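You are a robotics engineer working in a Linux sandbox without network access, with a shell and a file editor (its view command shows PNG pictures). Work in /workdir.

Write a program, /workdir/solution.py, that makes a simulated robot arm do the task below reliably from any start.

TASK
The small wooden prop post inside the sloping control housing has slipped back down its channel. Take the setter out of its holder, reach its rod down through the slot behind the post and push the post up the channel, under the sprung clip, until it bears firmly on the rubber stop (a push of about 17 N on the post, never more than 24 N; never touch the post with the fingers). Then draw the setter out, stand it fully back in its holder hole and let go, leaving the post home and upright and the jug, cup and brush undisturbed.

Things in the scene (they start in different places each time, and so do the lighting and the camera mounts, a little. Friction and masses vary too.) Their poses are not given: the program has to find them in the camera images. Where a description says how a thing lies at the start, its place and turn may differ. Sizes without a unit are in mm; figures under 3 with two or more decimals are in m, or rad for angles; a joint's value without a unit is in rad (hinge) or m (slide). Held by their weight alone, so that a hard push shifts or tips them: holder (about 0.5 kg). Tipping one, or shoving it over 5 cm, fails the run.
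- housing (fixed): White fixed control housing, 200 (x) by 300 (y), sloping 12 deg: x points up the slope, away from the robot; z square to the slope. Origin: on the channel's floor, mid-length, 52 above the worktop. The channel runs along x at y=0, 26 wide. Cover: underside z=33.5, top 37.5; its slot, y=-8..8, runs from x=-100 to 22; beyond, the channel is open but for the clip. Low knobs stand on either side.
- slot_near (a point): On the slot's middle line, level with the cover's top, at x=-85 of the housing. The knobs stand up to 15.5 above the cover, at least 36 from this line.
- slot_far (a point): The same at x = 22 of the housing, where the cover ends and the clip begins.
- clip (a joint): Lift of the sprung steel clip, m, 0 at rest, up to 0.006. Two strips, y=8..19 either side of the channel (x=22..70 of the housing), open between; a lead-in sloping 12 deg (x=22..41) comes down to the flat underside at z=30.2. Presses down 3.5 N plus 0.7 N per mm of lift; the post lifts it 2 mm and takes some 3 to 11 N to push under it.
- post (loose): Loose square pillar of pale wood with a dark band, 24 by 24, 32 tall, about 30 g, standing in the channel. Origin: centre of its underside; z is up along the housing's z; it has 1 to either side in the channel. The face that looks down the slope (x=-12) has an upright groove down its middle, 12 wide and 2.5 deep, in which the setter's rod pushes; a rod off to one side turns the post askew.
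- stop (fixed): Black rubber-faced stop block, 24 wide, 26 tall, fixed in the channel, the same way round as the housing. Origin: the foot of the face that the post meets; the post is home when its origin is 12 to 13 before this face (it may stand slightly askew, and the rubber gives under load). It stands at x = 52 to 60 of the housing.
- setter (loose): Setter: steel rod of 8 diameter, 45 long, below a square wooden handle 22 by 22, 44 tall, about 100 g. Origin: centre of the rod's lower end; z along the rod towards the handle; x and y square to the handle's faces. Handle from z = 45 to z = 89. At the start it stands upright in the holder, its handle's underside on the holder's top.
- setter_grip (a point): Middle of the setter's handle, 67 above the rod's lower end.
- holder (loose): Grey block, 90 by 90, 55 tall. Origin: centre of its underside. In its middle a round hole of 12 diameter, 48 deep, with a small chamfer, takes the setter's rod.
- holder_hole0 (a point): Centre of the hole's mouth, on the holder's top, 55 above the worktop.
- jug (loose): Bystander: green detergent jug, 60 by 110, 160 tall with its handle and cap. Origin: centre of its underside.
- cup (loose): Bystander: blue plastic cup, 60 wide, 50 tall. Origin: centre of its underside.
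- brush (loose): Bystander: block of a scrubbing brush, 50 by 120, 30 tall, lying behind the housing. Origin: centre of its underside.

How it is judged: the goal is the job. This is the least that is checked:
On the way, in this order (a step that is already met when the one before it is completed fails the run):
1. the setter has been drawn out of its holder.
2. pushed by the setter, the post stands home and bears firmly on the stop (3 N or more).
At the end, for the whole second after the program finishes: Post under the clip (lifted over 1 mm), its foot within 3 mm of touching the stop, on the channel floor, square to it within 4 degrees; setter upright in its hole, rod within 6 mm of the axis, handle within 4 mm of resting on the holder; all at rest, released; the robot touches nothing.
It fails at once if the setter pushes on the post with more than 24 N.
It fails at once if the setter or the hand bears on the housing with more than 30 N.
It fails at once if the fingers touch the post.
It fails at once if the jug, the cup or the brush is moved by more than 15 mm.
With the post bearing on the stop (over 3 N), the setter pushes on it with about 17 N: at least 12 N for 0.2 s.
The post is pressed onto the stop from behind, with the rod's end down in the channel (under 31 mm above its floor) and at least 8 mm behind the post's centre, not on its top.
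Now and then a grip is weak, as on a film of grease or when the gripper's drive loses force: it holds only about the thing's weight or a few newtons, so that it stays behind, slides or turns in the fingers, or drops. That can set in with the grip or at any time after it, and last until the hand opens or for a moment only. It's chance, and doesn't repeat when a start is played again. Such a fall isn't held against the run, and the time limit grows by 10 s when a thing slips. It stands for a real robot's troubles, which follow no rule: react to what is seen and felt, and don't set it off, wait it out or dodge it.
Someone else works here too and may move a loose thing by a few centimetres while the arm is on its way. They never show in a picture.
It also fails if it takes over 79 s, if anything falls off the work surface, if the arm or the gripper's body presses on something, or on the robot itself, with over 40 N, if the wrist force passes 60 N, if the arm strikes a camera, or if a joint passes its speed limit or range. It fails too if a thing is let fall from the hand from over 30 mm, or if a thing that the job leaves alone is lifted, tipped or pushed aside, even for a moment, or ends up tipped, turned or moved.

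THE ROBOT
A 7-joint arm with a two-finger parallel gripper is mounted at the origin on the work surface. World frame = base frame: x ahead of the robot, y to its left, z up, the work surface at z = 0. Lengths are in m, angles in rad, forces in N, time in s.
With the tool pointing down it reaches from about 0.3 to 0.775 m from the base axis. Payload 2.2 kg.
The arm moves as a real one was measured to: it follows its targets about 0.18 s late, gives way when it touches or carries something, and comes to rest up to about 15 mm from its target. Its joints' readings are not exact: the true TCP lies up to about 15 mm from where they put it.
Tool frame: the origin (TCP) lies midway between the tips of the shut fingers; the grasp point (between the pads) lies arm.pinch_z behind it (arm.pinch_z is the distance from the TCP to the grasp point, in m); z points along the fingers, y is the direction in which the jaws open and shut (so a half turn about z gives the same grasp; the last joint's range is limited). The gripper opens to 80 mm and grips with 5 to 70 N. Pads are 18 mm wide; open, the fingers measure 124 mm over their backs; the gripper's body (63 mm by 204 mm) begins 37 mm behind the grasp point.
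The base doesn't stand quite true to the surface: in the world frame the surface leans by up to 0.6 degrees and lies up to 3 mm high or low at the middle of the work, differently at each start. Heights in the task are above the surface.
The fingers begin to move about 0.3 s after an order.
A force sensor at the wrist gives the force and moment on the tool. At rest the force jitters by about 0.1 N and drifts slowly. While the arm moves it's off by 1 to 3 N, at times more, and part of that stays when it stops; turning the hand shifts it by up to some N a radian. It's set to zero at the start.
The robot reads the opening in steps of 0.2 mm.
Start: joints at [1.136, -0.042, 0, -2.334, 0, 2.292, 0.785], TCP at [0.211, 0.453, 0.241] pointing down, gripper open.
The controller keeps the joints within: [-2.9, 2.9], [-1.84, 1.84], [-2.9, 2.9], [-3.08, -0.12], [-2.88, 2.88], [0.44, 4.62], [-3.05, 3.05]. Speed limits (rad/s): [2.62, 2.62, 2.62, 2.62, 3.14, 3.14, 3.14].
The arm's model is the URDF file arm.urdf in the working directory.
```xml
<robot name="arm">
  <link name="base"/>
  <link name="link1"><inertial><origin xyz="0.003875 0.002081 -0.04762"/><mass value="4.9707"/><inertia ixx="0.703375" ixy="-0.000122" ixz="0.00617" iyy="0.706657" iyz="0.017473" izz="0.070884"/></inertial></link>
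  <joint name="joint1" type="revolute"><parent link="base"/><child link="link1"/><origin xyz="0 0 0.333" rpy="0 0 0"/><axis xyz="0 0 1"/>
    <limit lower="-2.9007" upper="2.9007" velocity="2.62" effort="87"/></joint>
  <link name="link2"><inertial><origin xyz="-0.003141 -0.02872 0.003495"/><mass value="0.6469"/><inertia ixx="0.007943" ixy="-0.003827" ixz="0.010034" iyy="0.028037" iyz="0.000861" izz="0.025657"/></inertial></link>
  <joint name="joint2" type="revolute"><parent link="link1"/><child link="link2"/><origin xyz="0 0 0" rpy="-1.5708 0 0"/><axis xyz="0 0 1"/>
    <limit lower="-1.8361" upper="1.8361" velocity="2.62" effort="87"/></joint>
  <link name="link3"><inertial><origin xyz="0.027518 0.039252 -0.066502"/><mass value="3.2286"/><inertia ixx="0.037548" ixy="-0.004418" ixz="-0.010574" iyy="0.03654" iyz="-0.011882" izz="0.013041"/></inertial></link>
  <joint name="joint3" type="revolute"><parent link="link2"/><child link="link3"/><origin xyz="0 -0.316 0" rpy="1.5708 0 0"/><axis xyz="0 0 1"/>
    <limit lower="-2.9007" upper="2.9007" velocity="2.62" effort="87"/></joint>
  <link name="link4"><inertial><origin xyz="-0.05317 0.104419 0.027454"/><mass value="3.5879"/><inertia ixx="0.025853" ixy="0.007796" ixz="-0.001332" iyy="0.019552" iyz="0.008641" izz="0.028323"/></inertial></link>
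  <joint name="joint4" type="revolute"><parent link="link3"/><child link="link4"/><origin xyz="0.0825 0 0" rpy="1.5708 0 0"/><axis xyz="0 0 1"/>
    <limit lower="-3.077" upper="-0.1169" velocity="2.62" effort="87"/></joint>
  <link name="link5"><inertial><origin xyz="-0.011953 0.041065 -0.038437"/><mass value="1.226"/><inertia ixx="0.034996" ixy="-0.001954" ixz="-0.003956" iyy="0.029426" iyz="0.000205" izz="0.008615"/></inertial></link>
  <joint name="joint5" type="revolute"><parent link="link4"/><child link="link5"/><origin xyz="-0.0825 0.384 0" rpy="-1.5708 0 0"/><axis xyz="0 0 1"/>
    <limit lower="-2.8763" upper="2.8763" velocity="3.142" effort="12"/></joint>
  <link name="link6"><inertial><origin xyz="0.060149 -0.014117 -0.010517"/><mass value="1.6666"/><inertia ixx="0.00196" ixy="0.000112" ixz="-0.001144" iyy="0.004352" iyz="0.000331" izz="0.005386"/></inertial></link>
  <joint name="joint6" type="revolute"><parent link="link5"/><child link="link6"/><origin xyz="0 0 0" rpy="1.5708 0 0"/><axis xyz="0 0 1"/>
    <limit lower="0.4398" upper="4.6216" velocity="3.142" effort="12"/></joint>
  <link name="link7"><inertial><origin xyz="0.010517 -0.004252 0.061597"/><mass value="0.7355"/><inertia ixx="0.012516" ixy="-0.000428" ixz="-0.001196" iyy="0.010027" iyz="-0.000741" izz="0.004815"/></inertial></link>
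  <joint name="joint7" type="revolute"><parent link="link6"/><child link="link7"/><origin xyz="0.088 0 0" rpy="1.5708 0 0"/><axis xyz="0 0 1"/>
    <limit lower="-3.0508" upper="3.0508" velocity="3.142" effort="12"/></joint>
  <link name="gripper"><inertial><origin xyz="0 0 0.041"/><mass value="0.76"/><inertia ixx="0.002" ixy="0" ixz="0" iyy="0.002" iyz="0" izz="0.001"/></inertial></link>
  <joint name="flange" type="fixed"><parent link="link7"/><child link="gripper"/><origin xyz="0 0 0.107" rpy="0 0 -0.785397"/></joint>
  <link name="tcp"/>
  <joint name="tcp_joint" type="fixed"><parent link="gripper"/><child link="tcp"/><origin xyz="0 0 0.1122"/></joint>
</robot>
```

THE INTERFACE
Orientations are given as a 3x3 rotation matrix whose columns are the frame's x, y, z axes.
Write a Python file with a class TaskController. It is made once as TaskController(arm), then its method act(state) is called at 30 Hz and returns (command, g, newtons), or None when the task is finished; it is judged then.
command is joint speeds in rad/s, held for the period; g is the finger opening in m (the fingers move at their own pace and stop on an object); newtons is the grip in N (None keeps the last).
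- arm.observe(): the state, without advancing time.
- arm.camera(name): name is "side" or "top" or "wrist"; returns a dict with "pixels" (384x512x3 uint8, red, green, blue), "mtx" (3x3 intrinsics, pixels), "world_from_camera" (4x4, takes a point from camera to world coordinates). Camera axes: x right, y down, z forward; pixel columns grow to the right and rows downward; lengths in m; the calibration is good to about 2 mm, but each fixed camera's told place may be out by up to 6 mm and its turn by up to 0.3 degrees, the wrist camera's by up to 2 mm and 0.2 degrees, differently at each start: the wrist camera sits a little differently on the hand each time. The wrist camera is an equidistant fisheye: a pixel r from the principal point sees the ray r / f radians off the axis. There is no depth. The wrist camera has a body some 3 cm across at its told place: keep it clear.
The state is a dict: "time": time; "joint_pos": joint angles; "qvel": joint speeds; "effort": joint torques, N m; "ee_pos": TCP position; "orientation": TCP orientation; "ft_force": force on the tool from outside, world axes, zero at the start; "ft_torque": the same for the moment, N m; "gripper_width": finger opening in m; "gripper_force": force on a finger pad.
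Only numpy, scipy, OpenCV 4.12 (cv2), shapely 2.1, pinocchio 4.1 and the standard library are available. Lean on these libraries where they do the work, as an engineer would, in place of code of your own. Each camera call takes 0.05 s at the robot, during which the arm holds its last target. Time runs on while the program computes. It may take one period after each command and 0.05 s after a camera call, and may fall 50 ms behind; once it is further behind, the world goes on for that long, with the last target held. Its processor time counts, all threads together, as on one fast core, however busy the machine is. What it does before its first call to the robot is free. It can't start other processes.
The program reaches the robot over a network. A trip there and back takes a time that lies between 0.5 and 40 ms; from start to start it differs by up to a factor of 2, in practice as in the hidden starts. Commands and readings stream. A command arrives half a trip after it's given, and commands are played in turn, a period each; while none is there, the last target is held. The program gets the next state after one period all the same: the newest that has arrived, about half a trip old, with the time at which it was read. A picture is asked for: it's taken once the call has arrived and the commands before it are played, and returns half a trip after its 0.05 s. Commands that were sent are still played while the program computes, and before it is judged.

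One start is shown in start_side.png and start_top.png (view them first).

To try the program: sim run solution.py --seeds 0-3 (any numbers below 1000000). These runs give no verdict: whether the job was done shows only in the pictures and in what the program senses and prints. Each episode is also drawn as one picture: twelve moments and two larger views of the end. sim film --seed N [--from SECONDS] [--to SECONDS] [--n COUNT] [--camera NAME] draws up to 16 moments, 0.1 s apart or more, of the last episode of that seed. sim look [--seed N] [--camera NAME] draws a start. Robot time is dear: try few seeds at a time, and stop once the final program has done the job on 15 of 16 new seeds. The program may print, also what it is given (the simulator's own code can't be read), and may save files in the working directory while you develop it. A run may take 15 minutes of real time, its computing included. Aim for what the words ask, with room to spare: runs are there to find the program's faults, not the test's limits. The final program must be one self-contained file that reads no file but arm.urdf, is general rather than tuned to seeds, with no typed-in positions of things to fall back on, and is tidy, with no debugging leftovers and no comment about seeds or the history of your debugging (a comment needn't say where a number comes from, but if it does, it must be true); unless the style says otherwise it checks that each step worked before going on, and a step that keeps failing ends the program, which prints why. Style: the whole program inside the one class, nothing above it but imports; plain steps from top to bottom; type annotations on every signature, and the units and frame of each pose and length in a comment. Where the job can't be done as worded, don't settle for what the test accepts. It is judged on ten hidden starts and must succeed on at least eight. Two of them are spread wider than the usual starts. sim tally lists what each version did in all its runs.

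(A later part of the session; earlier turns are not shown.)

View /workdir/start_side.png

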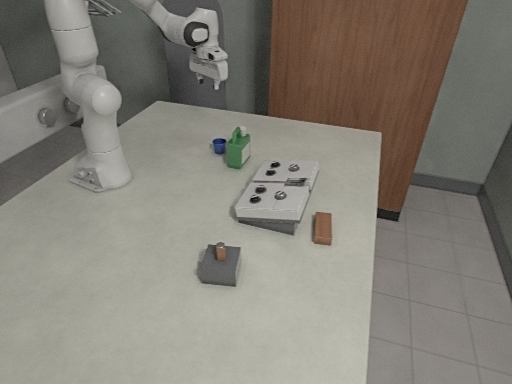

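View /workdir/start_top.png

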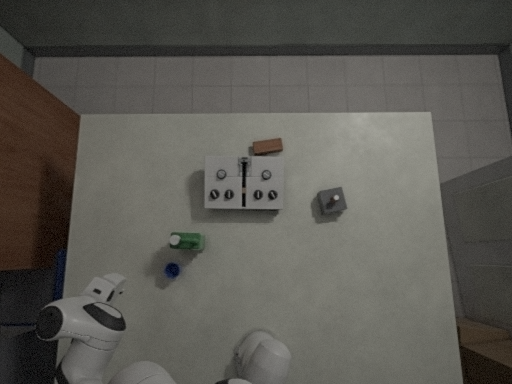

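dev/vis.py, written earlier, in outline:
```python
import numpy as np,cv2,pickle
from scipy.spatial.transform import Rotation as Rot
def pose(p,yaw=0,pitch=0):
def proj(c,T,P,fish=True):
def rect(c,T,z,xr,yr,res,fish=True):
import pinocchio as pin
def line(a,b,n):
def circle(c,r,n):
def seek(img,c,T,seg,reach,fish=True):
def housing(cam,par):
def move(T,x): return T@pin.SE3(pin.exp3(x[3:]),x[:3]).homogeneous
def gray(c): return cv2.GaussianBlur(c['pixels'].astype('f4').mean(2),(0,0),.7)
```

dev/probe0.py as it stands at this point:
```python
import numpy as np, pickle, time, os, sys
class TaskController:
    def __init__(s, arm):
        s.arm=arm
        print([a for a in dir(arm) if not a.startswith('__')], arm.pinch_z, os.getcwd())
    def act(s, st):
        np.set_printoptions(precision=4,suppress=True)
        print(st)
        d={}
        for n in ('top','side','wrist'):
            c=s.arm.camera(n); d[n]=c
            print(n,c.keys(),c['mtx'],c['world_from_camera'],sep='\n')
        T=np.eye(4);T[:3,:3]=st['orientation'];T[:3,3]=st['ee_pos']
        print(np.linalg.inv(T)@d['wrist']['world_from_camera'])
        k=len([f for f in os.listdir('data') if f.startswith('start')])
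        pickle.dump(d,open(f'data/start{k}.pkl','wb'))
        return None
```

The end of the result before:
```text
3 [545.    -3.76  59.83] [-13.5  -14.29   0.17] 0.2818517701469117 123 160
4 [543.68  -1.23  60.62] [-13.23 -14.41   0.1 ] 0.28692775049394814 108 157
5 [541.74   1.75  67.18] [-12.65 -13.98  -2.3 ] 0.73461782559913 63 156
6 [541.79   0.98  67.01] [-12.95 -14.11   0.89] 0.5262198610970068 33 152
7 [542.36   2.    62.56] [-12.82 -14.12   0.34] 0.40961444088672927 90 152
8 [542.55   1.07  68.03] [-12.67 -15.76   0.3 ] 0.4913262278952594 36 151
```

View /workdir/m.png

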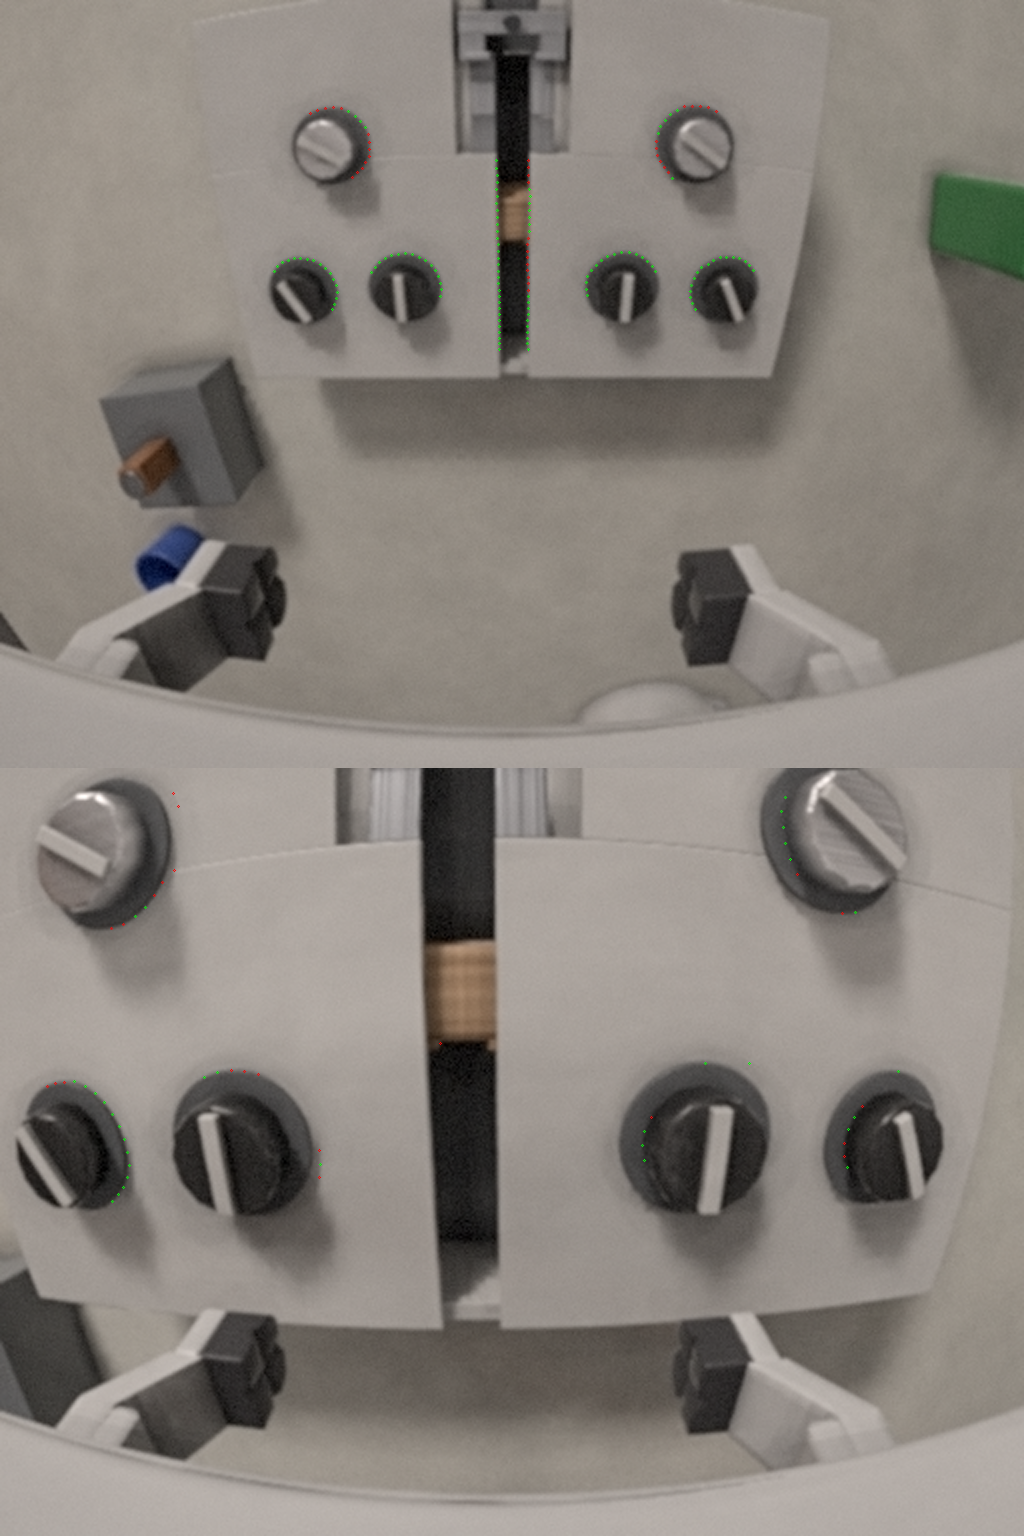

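```bash
cd /workdir; cat > dev/cal.py <<'E'
import sys;sys.path.insert(0,'dev')
from vis import *
from scipy.optimize import least_squares
np.set_printoptions(precision=2,suppress=True,linewidth=150)
l,p=pickle.load(open('data/probe1.pkl','rb'));T0=np.load('data/T0.npy')
par=np.array([-45,56,112,28,85,19,19,.5,0]);T=T0
Ts=[]
for k in range(3,9):
    T,r,uv,ok=fit(p[k][2]['wrist'],T,lambda cam:housing(cam,par),[20,12,8,5,3,2]);Ts.append(T)
z=37.5
outer=np.vstack([line([-100,-150,z],[-100,150,z],40),line([-100,150,z],[100,150,z],30),line([-100,-150,z],[100,-150,z],30),line([100,-150,z],[100,150,z],40)])/1000
def allc(par):
    x1,y1,y2,x3,y3,r,r3,zs,b=par
    S=[line([-85,8+b,z],[22,8+b,z],30)[:,::-1],line([-85,-8-b,z],[22,-8-b,z],30)];C=[np.zeros((60,3))]
    for x,y,rr in ((x1,y1,r),(x1,y2,r),(x3,y3,r3)):
        for sg in(1,-1): S.append(circle([x,sg*y,z+zs],rr,32));C.append(np.tile([x,sg*y,z],(32,1)))
    return np.vstack(S)/1000,np.vstack(C)/1000
for it in range(4):
    obs=[]
    for k in range(6):
        c=p[k+3][2]['wrist'];T=Ts[k];img=gray(c);S,C=allc(par);cam=(np.linalg.inv(T)@c['world_from_camera'])[:3,3]
        mid,uv,n,ok=seek(img,c,T,S,3);o=mid-C;v=cam-mid
        ok[60:]&=((o*v)[:,:2].sum(1)/.019/v[:,2]>-.1)[60:]
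        a=seek(img,c,T,outer,3);b=seek(img,c,T,outer[:,::-1],3);w=a[3]^b[3]
        obs.append((c,uv,n,ok,a[0][w],np.where(a[3][:,None],a[1],b[1])[w],a[2][w]))
    def res(x):
        S=allc(x[:9])[0].mean(1);R=[]
        for k,(c,uv,n,ok,P,u2,n2) in enumerate(obs):
            T=move(Ts[k],x[9+6*k:15+6*k]/1000)
            R+=[((proj(c,T,S[ok])-uv[ok])*n[ok]).sum(1),((proj(c,T,P)-u2)*n2).sum(1)]
        return np.concatenate(R)
    r=least_squares(res,np.r_[par,np.zeros(36)],loss='cauchy',f_scale=.3);par=r.x[:9];Ts=[move(Ts[k],r.x[9+6*k:15+6*k]/1000) for k in range(6)]
    print(par,np.median(abs(r.fun)),[len(o[4]) for o in obs])
for k,T in enumerate(Ts): print(k,T[:3,3]*1000,Rot.from_matrix(T[:3,:3]).as_euler('ZYX',degrees=True))
cv2.imwrite('m2.png',np.vstack([rect(p[k][2]['wrist'],Ts[k-3],.0375,(-.11,.11),(-.16,.16),.00025)[...,::-1] for k in (3,7)]))
E
python3 dev/cal.py
```

View /workdir/m2.png

```text
[-45.89  55.22 110.41  28.45  86.8   18.96  20.25  -0.19  -0.4 ] 0.18857670848618663 [79, 66, 23, 29, 73, 14]
[-45.4   54.94 109.94  29.59  84.95  18.84  18.73   0.21  -0.4 ] 0.17688831346591694 [77, 71, 68, 59, 72, 44]
[-45.38  54.92 109.92  29.57  84.94  18.83  18.76   0.2   -0.41] 0.17150466073668297 [78, 71, 65, 57, 70, 45]
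[-45.36  54.89 109.88  29.58  84.9   18.82  18.75   0.25  -0.4 ] 0.17568091985986042 [79, 71, 65, 57, 69, 45]
0 [545.62  -3.78  64.65] [-13.45 -13.2    0.18]
1 [544.21  -1.31  64.17] [-13.23 -13.03   0.24]
2 [542.51   3.82  64.17] [-13.02 -12.88   0.64]
3 [541.85   5.04  63.95] [-12.96 -12.9    0.78]
4 [542.16   2.09  63.49] [-12.92 -13.01   0.41]
5 [541.82   4.7   63.87] [-12.94 -12.88   0.72]
```

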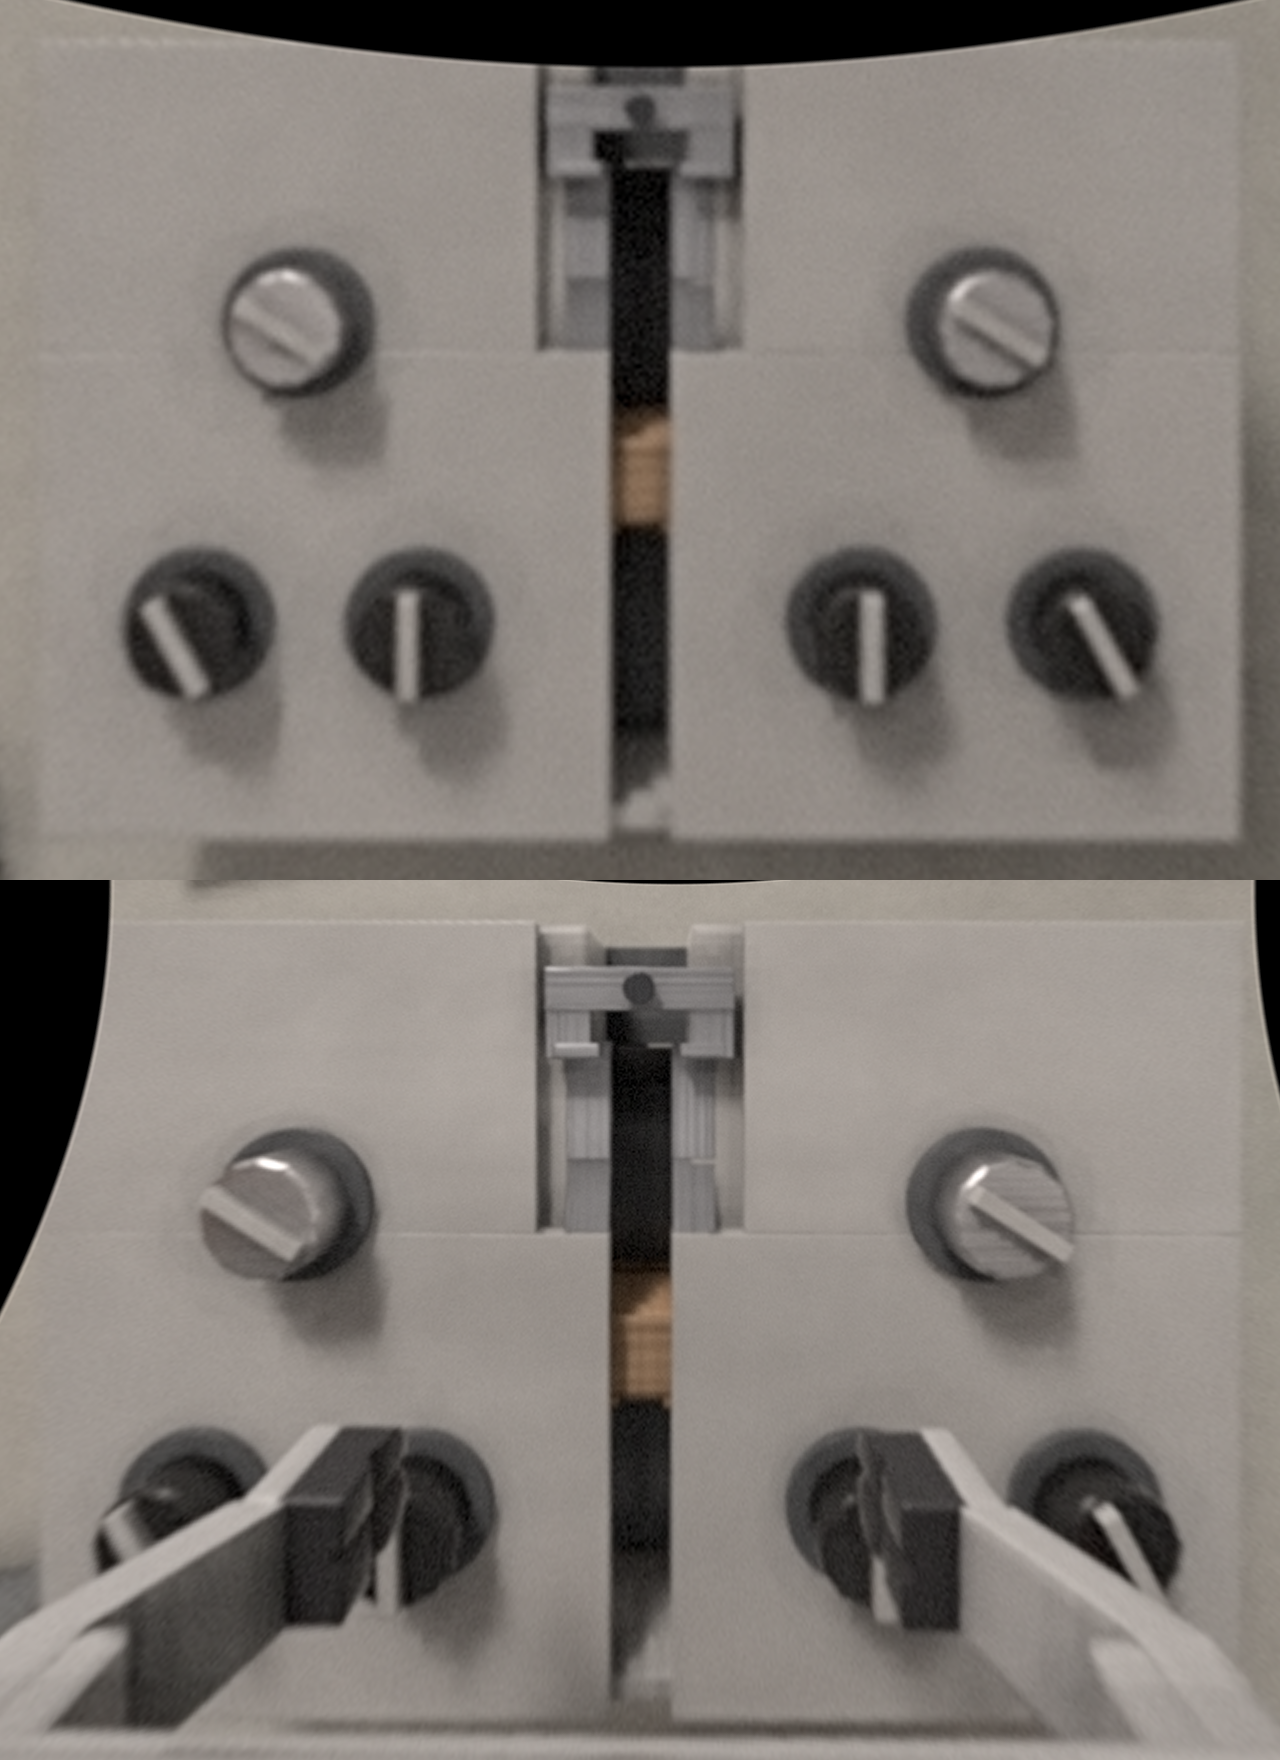

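```bash
cd /workdir; cat >> dev/cal.py <<'E'
m=pin.buildModelFromUrdf('arm.urdf');d=m.createData();f=m.getFrameId('tcp')
def fk(q): pin.framesForwardKinematics(m,d,q); return d.oMf[f].homogeneous.copy()
qs=[p[k+3][1]['joint_pos'] for k in range(6)];print(np.array(qs))
X=[np.linalg.inv(fk(qs[k]))@p[k+3][2]['wrist']['world_from_camera'] for k in range(6)];print([ (x[:3,3]*1000) for x in X])
Z=[np.linalg.inv(p[k+3][2]['wrist']['world_from_camera'])@Ts[k] for k in range(6)]
H0=pose([.542,0,.052],-.22,np.radians(12))
def res(x):
    R=[]
    for k in range(6):
        E=np.linalg.inv(move(H0,x[7:13]))@fk(qs[k]+x[:7])@move(X[k],x[13:19])@Z[k];R+=[E[:3,3]/.0003,pin.log3(E[:3,:3])/.002]
    return np.concatenate(R+[x[:7]/.02,x[7:13]/[.02,.02,.003,.006,.006,.1],x[13:]/([.001]*3+[.002]*3)])
r=least_squares(res,np.zeros(19));print(r.x*1000,r.fun[:36].reshape(6,6))
for n in('top','side'):
  T,rr,uv,ok=None,None,None,None
E
python3 dev/cal.py | tail -16
```

```text
3 [541.85   5.04  63.95] [-12.96 -12.9    0.78]
4 [542.16   2.09  63.49] [-12.92 -13.01   0.41]
5 [541.82   4.7   63.87] [-12.94 -12.88   0.72]
[[ 0.56 -0.19 -0.51 -2.34 -0.1   2.17  1.15]
 [ 0.56 -0.07 -0.52 -2.42 -0.07  2.35  1.11]
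 [ 0.56 -0.04 -0.52 -2.66 -0.2   2.81  1.21]
 [ 0.56  0.09 -0.5  -2.67 -0.1   2.94  1.17]
 [ 0.47  0.2  -0.43 -2.47  0.07  2.86  1.01]
 [ 0.53  0.12 -0.47 -2.65 -0.04  2.94  1.1 ]]
[array([ 73.23,   8.46, -93.31]), array([ 73.23,   8.46, -93.31]), array([ 73.23,   8.46, -93.31]), array([ 73.23,   8.47, -93.31]), array([ 73.23,   8.47, -93.31]), array([ 73.23,   8.46, -93.31])]
[  0.01  12.62  -3.45  -2.77  22.57 -12.77  -0.56  -5.88  -3.63   3.18  -0.56   8.43 -29.06   0.08  -0.99   0.47   0.9    0.74   0.27] [[ 0.37  0.4   0.68  0.07  0.05 -0.4 ]
 [ 0.55 -0.34  0.33 -0.39  0.57 -0.21]
 [-0.76  0.19 -0.64  0.06  0.81 -0.03]
 [-0.42 -0.07 -0.12  0.32 -0.26  0.  ]
 [ 0.56 -0.04  0.08 -0.31 -0.72  0.52]
 [-0.31 -0.14 -0.23  0.21  0.02  0.11]]
```

```bash
cd /workdir; python3 - <<'E'
import sys;sys.path.insert(0,'dev')
from vis import *
l,p=pickle.load(open('data/probe1.pkl','rb'))
o=[]
for k,(u,v) in ((1,(233,170)),(2,(230,210)),(4,(45,265)),(7,(240,240))):
    px=p[k][2]['wrist']['pixels'][v-45:v+45,u-45:u+45].astype('f4')
    b=cv2.GaussianBlur(px,(0,0),.8);w=(b[...,0]-b[...,2])/(b.sum(2)+30);w2=(b[...,0]-b[...,1])/(b.sum(2)+30)
    print(np.percentile(w,[10,50,90,98]),np.percentile(w2,[10,50,90,98]))
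    o.append(np.vstack([cv2.resize(x,None,fx=4,fy=4,interpolation=cv2.INTER_NEAREST) for x in (px[...,::-1],np.dstack([w*800]*3),np.dstack([w2*1300]*3))]))
cv2.imwrite('m.png',np.clip(np.hstack(o),0,255).astype('u1'))
E
```

View /workdir/m.png

```bash
cd /workdir; cat > dev/probe0.py <<'E'
import numpy as np, pickle, zlib
class TaskController:
    def __init__(s, arm): s.arm=arm
    def act(s, st):
        d={n:s.arm.camera(n) for n in ('top','side','wrist')}
        k=zlib.crc32(d['top']['world_from_camera'].round(3).tobytes())%100000
        print(k); pickle.dump(d,open(f'data/start_{k}.pkl','wb'))
E
rm data/start?.pkl; sim run dev/probe0.py --seeds 0-23 | grep -E "^seed|^    [0-9]" | paste - - | head -30
```

```text
[0.01023762 0.01342978 0.09173385 0.18997926] [0.00685072 0.00943357 0.05959807 0.11774483]
[0.01016115 0.01389538 0.2005274  0.21534525] [0.00688626 0.01022153 0.12249721 0.13173124]
[0.00770058 0.02377712 0.05777081 0.23355512] [0.00561776 0.01212575 0.03611282 0.14028174]
[0.02577068 0.02732339 0.14997487 0.17665281] [0.01367493 0.01502575 0.0814316  0.09636775]
```

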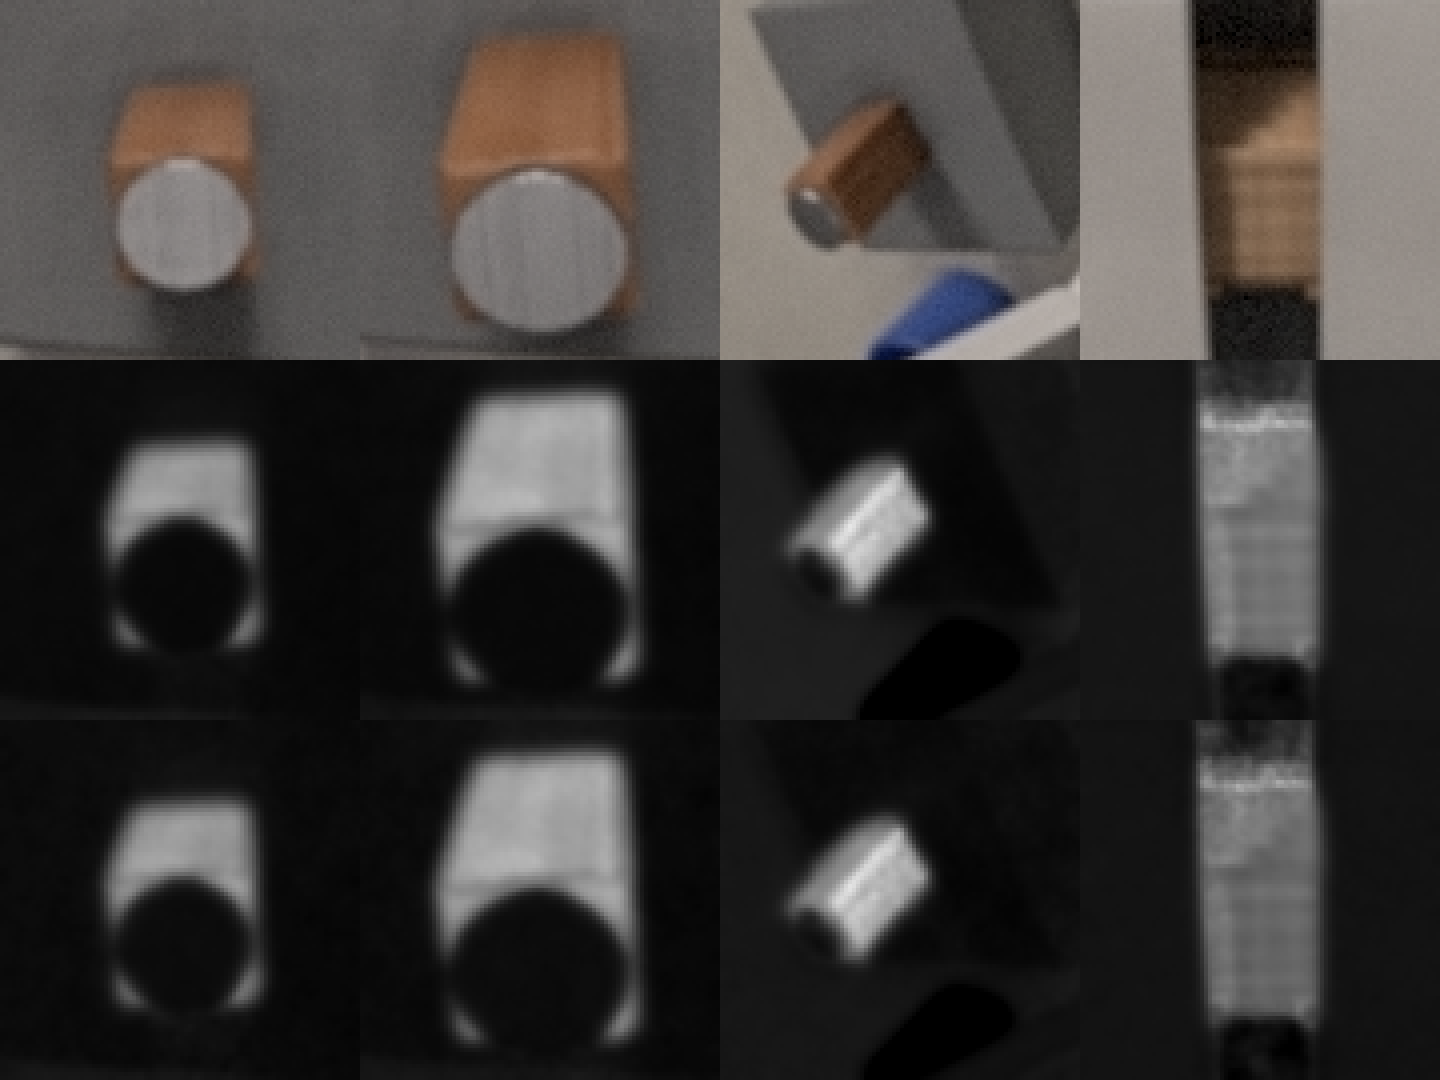

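```text
seed 0: ran (1.46 s)	    24222
seed 1: ran (1.46 s)	    15544
seed 2: ran (1.45 s)	    22229
seed 3: ran (1.46 s)	    14815
seed 4: ran (1.46 s)	    46586
seed 5: ran (1.46 s)	    480
seed 6: ran (1.46 s)	    38260
seed 7: ran (1.46 s)	    13899
seed 8: ran (1.46 s)	    70014
seed 9: ran (1.45 s)	    16299
seed 10: ran (1.46 s)	    59928
seed 11: ran (1.45 s)	    79241
seed 12: ran (1.46 s)	    12507
seed 13: ran (1.46 s)	    58111
seed 14: ran (1.45 s)	    47841
seed 15: ran (1.46 s)	    12827
seed 16: ran (1.46 s)	    1600
seed 17: ran (1.46 s)	    35182
seed 18: ran (1.46 s)	    83384
seed 19: ran (1.46 s)	    25212
seed 20: ran (1.45 s)	    37921
seed 21: ran (1.45 s)	    35435
seed 22: ran (1.46 s)	    43390
seed 23: ran (1.46 s)	    83919
```

```bash
cd /workdir; cat > dev/coarse.py <<'E'
import sys,glob,time;sys.path.insert(0,'dev')
from vis import *
def wood(px):
    b=cv2.GaussianBlur(px.astype('f4'),(0,0),.7);return (b[...,0]-b[...,1])/(b.sum(2)+30)
def plan(img,c,z,xs,ys):
    X,Y=np.meshgrid(xs,ys,indexing='ij');uv=proj(c,np.eye(4),np.stack([X,Y,X*0+z],-1),False).astype('f4')
    return cv2.remap(img,uv[...,0],uv[...,1],cv2.INTER_LINEAR,borderMode=cv2.BORDER_REPLICATE)
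res=.004;xs=np.arange(.1,.9,res);ys=np.arange(-.7,.7,res)
def search(im,fn,half,yaws,w=1):
    g=np.arange(-half,half+1)*res;X,Y=np.meshgrid(g,g,indexing='ij');S=[]
    for a in yaws:
        t=fn(X*np.cos(a)+Y*np.sin(a),Y*np.cos(a)-X*np.sin(a)).astype('f4')
        S.append(cv2.matchTemplate(cv2.copyMakeBorder(im,*[half]*4,cv2.BORDER_REPLICATE),t,cv2.TM_CCOEFF_NORMED))
    S=np.array(S)*w;k,i,j=np.unravel_index(S.argmax(),S.shape);M=S.max(0);M[max(i-15,0):i+15,max(j-15,0):j+15]=0
    return xs[i],ys[j],yaws[k],S.max(),M.max()
def hous(x,y):
    y=abs(y);return (np.hypot(x+.045,y-.055)<.019)|(np.hypot(x+.045,y-.11)<.019)|((y<.008)&(abs(x+.01)<.08))|(abs(np.hypot(x-.03,y-.085)-.017)<.003)
def hold(x,y):
    r=np.maximum(abs(x),abs(y));return np.where(r<.045,-1.*(r>.025),1.*(r<.06))
o=[]
for f in sorted(glob.glob('data/start_*.pkl')):
    d=pickle.load(open(f,'rb'));c=d['top'];t=time.time();g=np.log(c['pixels'].astype('f4').mean(2)+10)
    im=plan(g,c,.085,xs,ys);im=cv2.morphologyEx(im,cv2.MORPH_BLACKHAT,np.ones((13,13),'u1'))
    H=search(im,hous,36,np.radians(np.arange(-45,46,3)))
    im=plan(g,c,.055,xs,ys);W=plan(wood(c['pixels']),c,.075,xs,ys);W=cv2.dilate(cv2.morphologyEx(W,cv2.MORPH_TOPHAT,np.ones((11,11),'u1')),np.ones((7,7),'u1'))
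    X,Y=np.meshgrid(xs,ys,indexing='ij');a=H[2];dx,dy=X-H[0],Y-H[1];free=(abs(dx*np.cos(a)+dy*np.sin(a))>.12)|(abs(dy*np.cos(a)-dx*np.sin(a))>.17)
    ring=(np.hypot(X,Y)>.28)&(np.hypot(X,Y)<.8)
    O0=search(im,hold,15,np.radians(np.arange(-45,45,6)),free*ring)
    O=search(im,hold,15,np.radians(np.arange(-45,45,6)),free*ring*np.clip(.5+W/.04,0,1))
    print(f[11:-4].rjust(6),np.round(H,2),np.round(O,2),np.round(O0,2),W[np.argmin(abs(xs-O[0])),np.argmin(abs(ys-O[1]))].round(3),round(time.time()-t,2))
    v=c['pixels'][...,::-1].copy()
    for T,hx,hy,z in((pose([H[0],H[1],.085],H[2]),.1,.15,0),(pose([O[0],O[1],.055],O[2]),.045,.045,0)):
        cv2.polylines(v,[proj(c,T,np.array([[hx,hy,0],[-hx,hy,0],[-hx,-hy,0],[hx,-hy,0]]),False).round().astype('i4')],True,(0,0,255))
    o.append(v[100:330,70:450])
cv2.imwrite('m.png',np.vstack([np.hstack(o[i:i+4]) for i in range(0,24,4)]))
E
python3 dev/coarse.py
```

View /workdir/m.png

```text
 12507 [ 0.59 -0.06 -0.16  0.72  0.4 ] [0.78 0.04 0.05 0.37 0.34] [ 0.45 -0.1  -0.05  0.45  0.43] 0.016 0.25
 12827 [ 0.59  0.01 -0.1   0.74  0.38] [ 0.34 -0.29 -0.68  0.45  0.45] [ 0.34 -0.29 -0.68  0.45  0.45] 0.02 0.22
 13899 [ 0.65 -0.05 -0.16  0.71  0.48] [ 0.36 -0.33 -0.05  0.47  0.42] [ 0.52  0.05 -0.05  0.54  0.49] 0.038 0.21
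 14815 [ 0.59 -0.09  0.05  0.74  0.4 ] [0.72 0.09 0.05 0.5  0.45] [0.44 0.01 0.05 0.57 0.55] 0.024 0.22
 15544 [0.64 0.06 0.21 0.63 0.36] [ 0.56 -0.37  0.05  0.47  0.36] [ 0.56 -0.36  0.05  0.48  0.44] 0.029 0.21
  1600 [ 0.64 -0.05 -0.1   0.66  0.4 ] [ 0.58  0.34 -0.79  0.39  0.35] [ 0.56  0.36 -0.05  0.47  0.44] 0.034 0.23
 16299 [ 0.5  -0.08  0.16  0.74  0.51] [ 0.34 -0.38  0.05  0.52  0.51] [ 0.38 -0.17  0.05  0.54  0.52] 0.027 0.21
 22229 [ 0.64 -0.03 -0.21  0.72  0.39] [ 0.43  0.32 -0.05  0.41  0.37] [ 0.52  0.09 -0.16  0.57  0.5 ] 0.051 0.22
 24222 [ 0.53  0.01 -0.21  0.73  0.4 ] [0.77 0.11 0.05 0.43 0.43] [ 0.42  0.12 -0.16  0.54  0.47] 0.017 0.25
 25212 [ 0.64  0.02 -0.21  0.7   0.46] [ 0.51  0.3  -0.05  0.46  0.3 ] [ 0.53  0.14 -0.05  0.5   0.48] 0.03 0.24
 35182 [ 0.61 -0.03 -0.05  0.74  0.51] [ 0.76 -0.1   0.05  0.52  0.45] [ 0.76 -0.1   0.05  0.52  0.5 ] 0.04 0.27
 35435 [ 0.62 -0.04 -0.21  0.71  0.45] [0.45 0.23 0.05 0.43 0.38] [ 0.51  0.08 -0.05  0.47  0.46] 0.018 0.25
 37921 [ 0.61 -0.07  0.    0.72  0.42] [ 0.77 -0.06  0.05  0.45  0.42] [ 0.47 -0.18 -0.05  0.61  0.58] 0.026 0.23
 38260 [ 0.64  0.08 -0.05  0.72  0.42] [ 0.47  0.4  -0.05  0.43  0.39] [ 0.6  -0.11 -0.05  0.5   0.46] 0.025 0.23
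 43390 [ 0.55 -0.09  0.05  0.75  0.43] [ 0.47  0.27 -0.05  0.41  0.32] [0.26 0.7  0.05 0.46 0.44] 0.03 0.24
 46586 [ 0.65 -0.03 -0.21  0.69  0.4 ] [ 0.59  0.29 -0.05  0.43  0.3 ] [ 0.53  0.09 -0.16  0.52  0.46] 0.057 0.22
 47841 [ 0.5  -0.09  0.16  0.74  0.47] [ 0.77  0.08 -0.05  0.46  0.43] [0.78 0.04 0.05 0.5  0.43] 0.018 0.26
   480 [ 0.65 -0.04 -0.1   0.68  0.37] [ 0.44  0.39 -0.05  0.43  0.4 ] [ 0.51 -0.1  -0.05  0.44  0.44] 0.045 0.23
 58111 [ 0.58  0.09 -0.1   0.82  0.54] [ 0.38  0.36 -0.05  0.46  0.44] [ 0.8   0.01 -0.05  0.48  0.46] 0.029 0.22
 59928 [ 0.56  0.01 -0.16  0.76  0.52] [0.75 0.   0.05 0.57 0.46] [ 0.44  0.12 -0.05  0.59  0.57] 0.024 0.23
 70014 [0.55 0.1  0.16 0.74 0.44] [ 0.75 -0.06 -0.05  0.47  0.44] [0.4  0.17 0.05 0.55 0.53] 0.016 0.24
 79241 [ 0.63 -0.06 -0.21  0.7   0.39] [ 0.33  0.35 -0.05  0.5   0.44] [ 0.52  0.06 -0.26  0.52  0.51] 0.053 0.22
 83384 [ 0.6   0.07 -0.21  0.7   0.44] [0.52 0.36 0.05 0.44 0.36] [ 0.45  0.01 -0.16  0.52  0.51] 0.047 0.22
 83919 [ 0.63 -0.   -0.21  0.7   0.47] [ 0.78 -0.1  -0.05  0.46  0.43] [ 0.52  0.1  -0.05  0.48  0.48] 0.018 0.21
```

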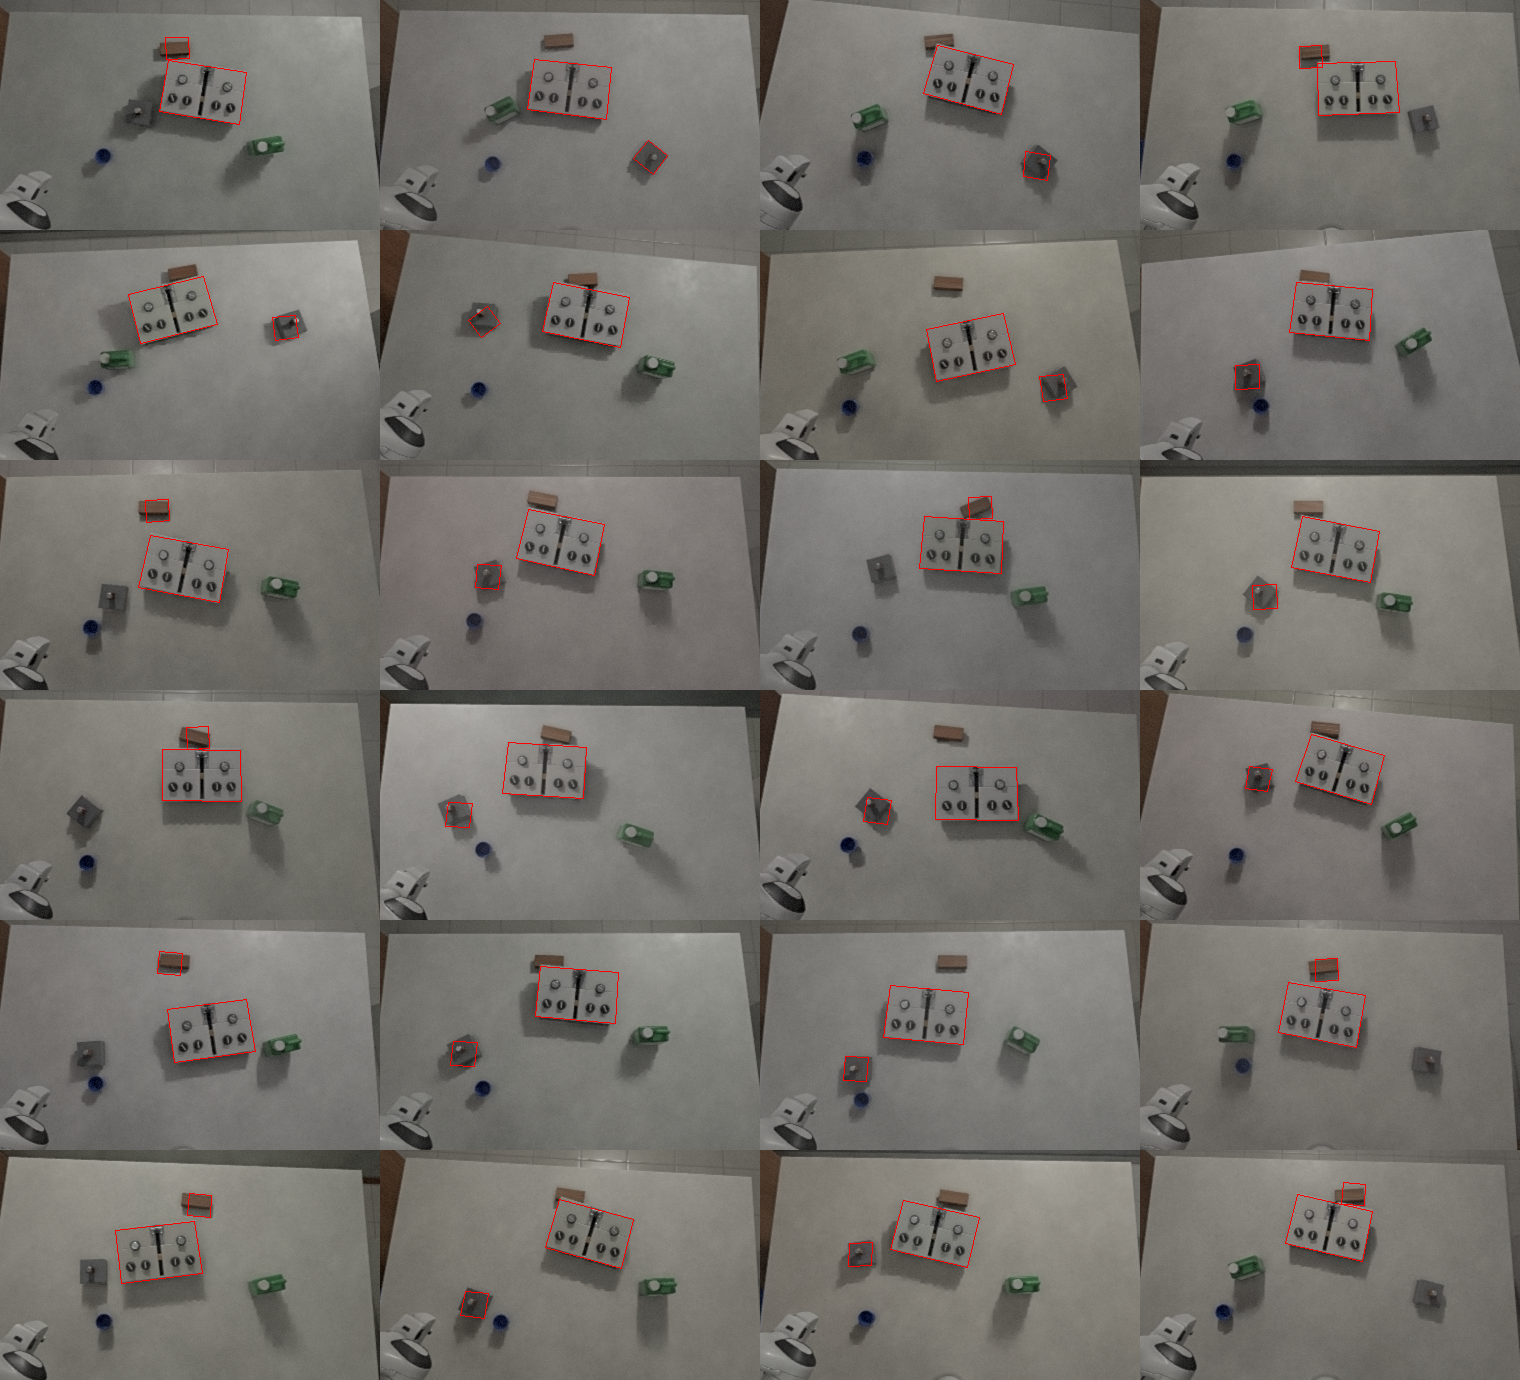

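```bash
cd /workdir; python3 - <<'E'
s=open('dev/coarse.py').read()
a=s.index("    im=plan(g,c,.055");b=s.index("    v=c['pixels']")
s=s[:a]+'''    X,Y=np.meshgrid(xs,ys,indexing='ij');a=H[2];dx,dy=X-H[0],Y-H[1];free=(abs(dx*np.cos(a)+dy*np.sin(a))>.12)|(abs(dy*np.cos(a)-dx*np.sin(a))>.17)
    ring=(np.hypot(X,Y)>.25)&(np.hypot(X,Y)<.8)
    B=[]
    for n in('top','side'):
        w=cv2.GaussianBlur(wood(d[n]['pixels']),(0,0),1.);k=np.zeros((33,33),'u1');cv2.circle(k,(16,16),{'top':10,'side':15}[n],1)
        B.append(plan(cv2.dilate(w-cv2.dilate(w,k),np.ones((3,3),'u1')).clip(0),d[n],.077,xs,ys))
    S=np.sqrt(B[0]*B[1])*free*ring;i,j=np.unravel_index(S.argmax(),S.shape);M=S.copy();M[max(i-12,0):i+12,max(j-12,0):j+12]=0
    O=(xs[i],ys[j],0,S.max(),M.max())
    print(f[11:-4].rjust(6),np.round(O,3),B[0][i,j].round(3),B[1][i,j].round(3),round(time.time()-t,2))
'''+s[b:]
open('dev/coarse.py','w').write(s)
E
python3 dev/coarse.py
```

View /workdir/m.png

```text
 12507 [0.508 0.18  0.    0.045 0.001] 0.028 0.073 0.25
 12827 [ 0.344 -0.292  0.     0.035  0.001] 0.016 0.076 0.21
 13899 [ 0.372 -0.34   0.     0.047  0.009] 0.031 0.069 0.2
 14815 [ 0.484 -0.348  0.     0.043  0.001] 0.025 0.074 0.23
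 15544 [ 0.576 -0.404  0.     0.029  0.001] 0.02 0.04 0.22
  1600 [0.6   0.352 0.    0.061 0.001] 0.057 0.065 0.22
 16299 [ 0.356 -0.412  0.     0.046  0.001] 0.036 0.06 0.23
 22229 [0.436 0.308 0.    0.049 0.001] 0.038 0.062 0.24
 24222 [0.432 0.272 0.    0.058 0.003] 0.037 0.092 0.22
 25212 [0.52  0.292 0.    0.036 0.001] 0.024 0.055 0.2
 35182 [0.52  0.272 0.    0.024 0.001] 0.012 0.049 0.2
 35435 [0.46  0.24  0.    0.03  0.003] 0.014 0.068 0.22
 37921 [0.468 0.368 0.    0.053 0.001] 0.042 0.066 0.21
 38260 [0.496 0.42  0.    0.04  0.001] 0.034 0.047 0.22
 43390 [0.488 0.292 0.    0.034 0.002] 0.032 0.037 0.23
 46586 [0.596 0.284 0.    0.047 0.001] 0.045 0.048 0.23
 47841 [0.408 0.356 0.    0.041 0.006] 0.037 0.046 0.21
   480 [0.444 0.388 0.    0.045 0.001] 0.037 0.055 0.22
 58111 [0.38  0.344 0.    0.036 0.001] 0.023 0.058 0.23
 59928 [ 0.4   -0.388  0.     0.045  0.002] 0.033 0.06 0.22
 70014 [0.476 0.336 0.    0.039 0.001] 0.037 0.042 0.24
 79241 [0.34  0.352 0.    0.046 0.002] 0.04 0.052 0.24
 83384 [0.52  0.352 0.    0.041 0.006] 0.033 0.052 0.25
 83919 [ 0.38  -0.392  0.     0.05   0.004] 0.031 0.082 0.22
```

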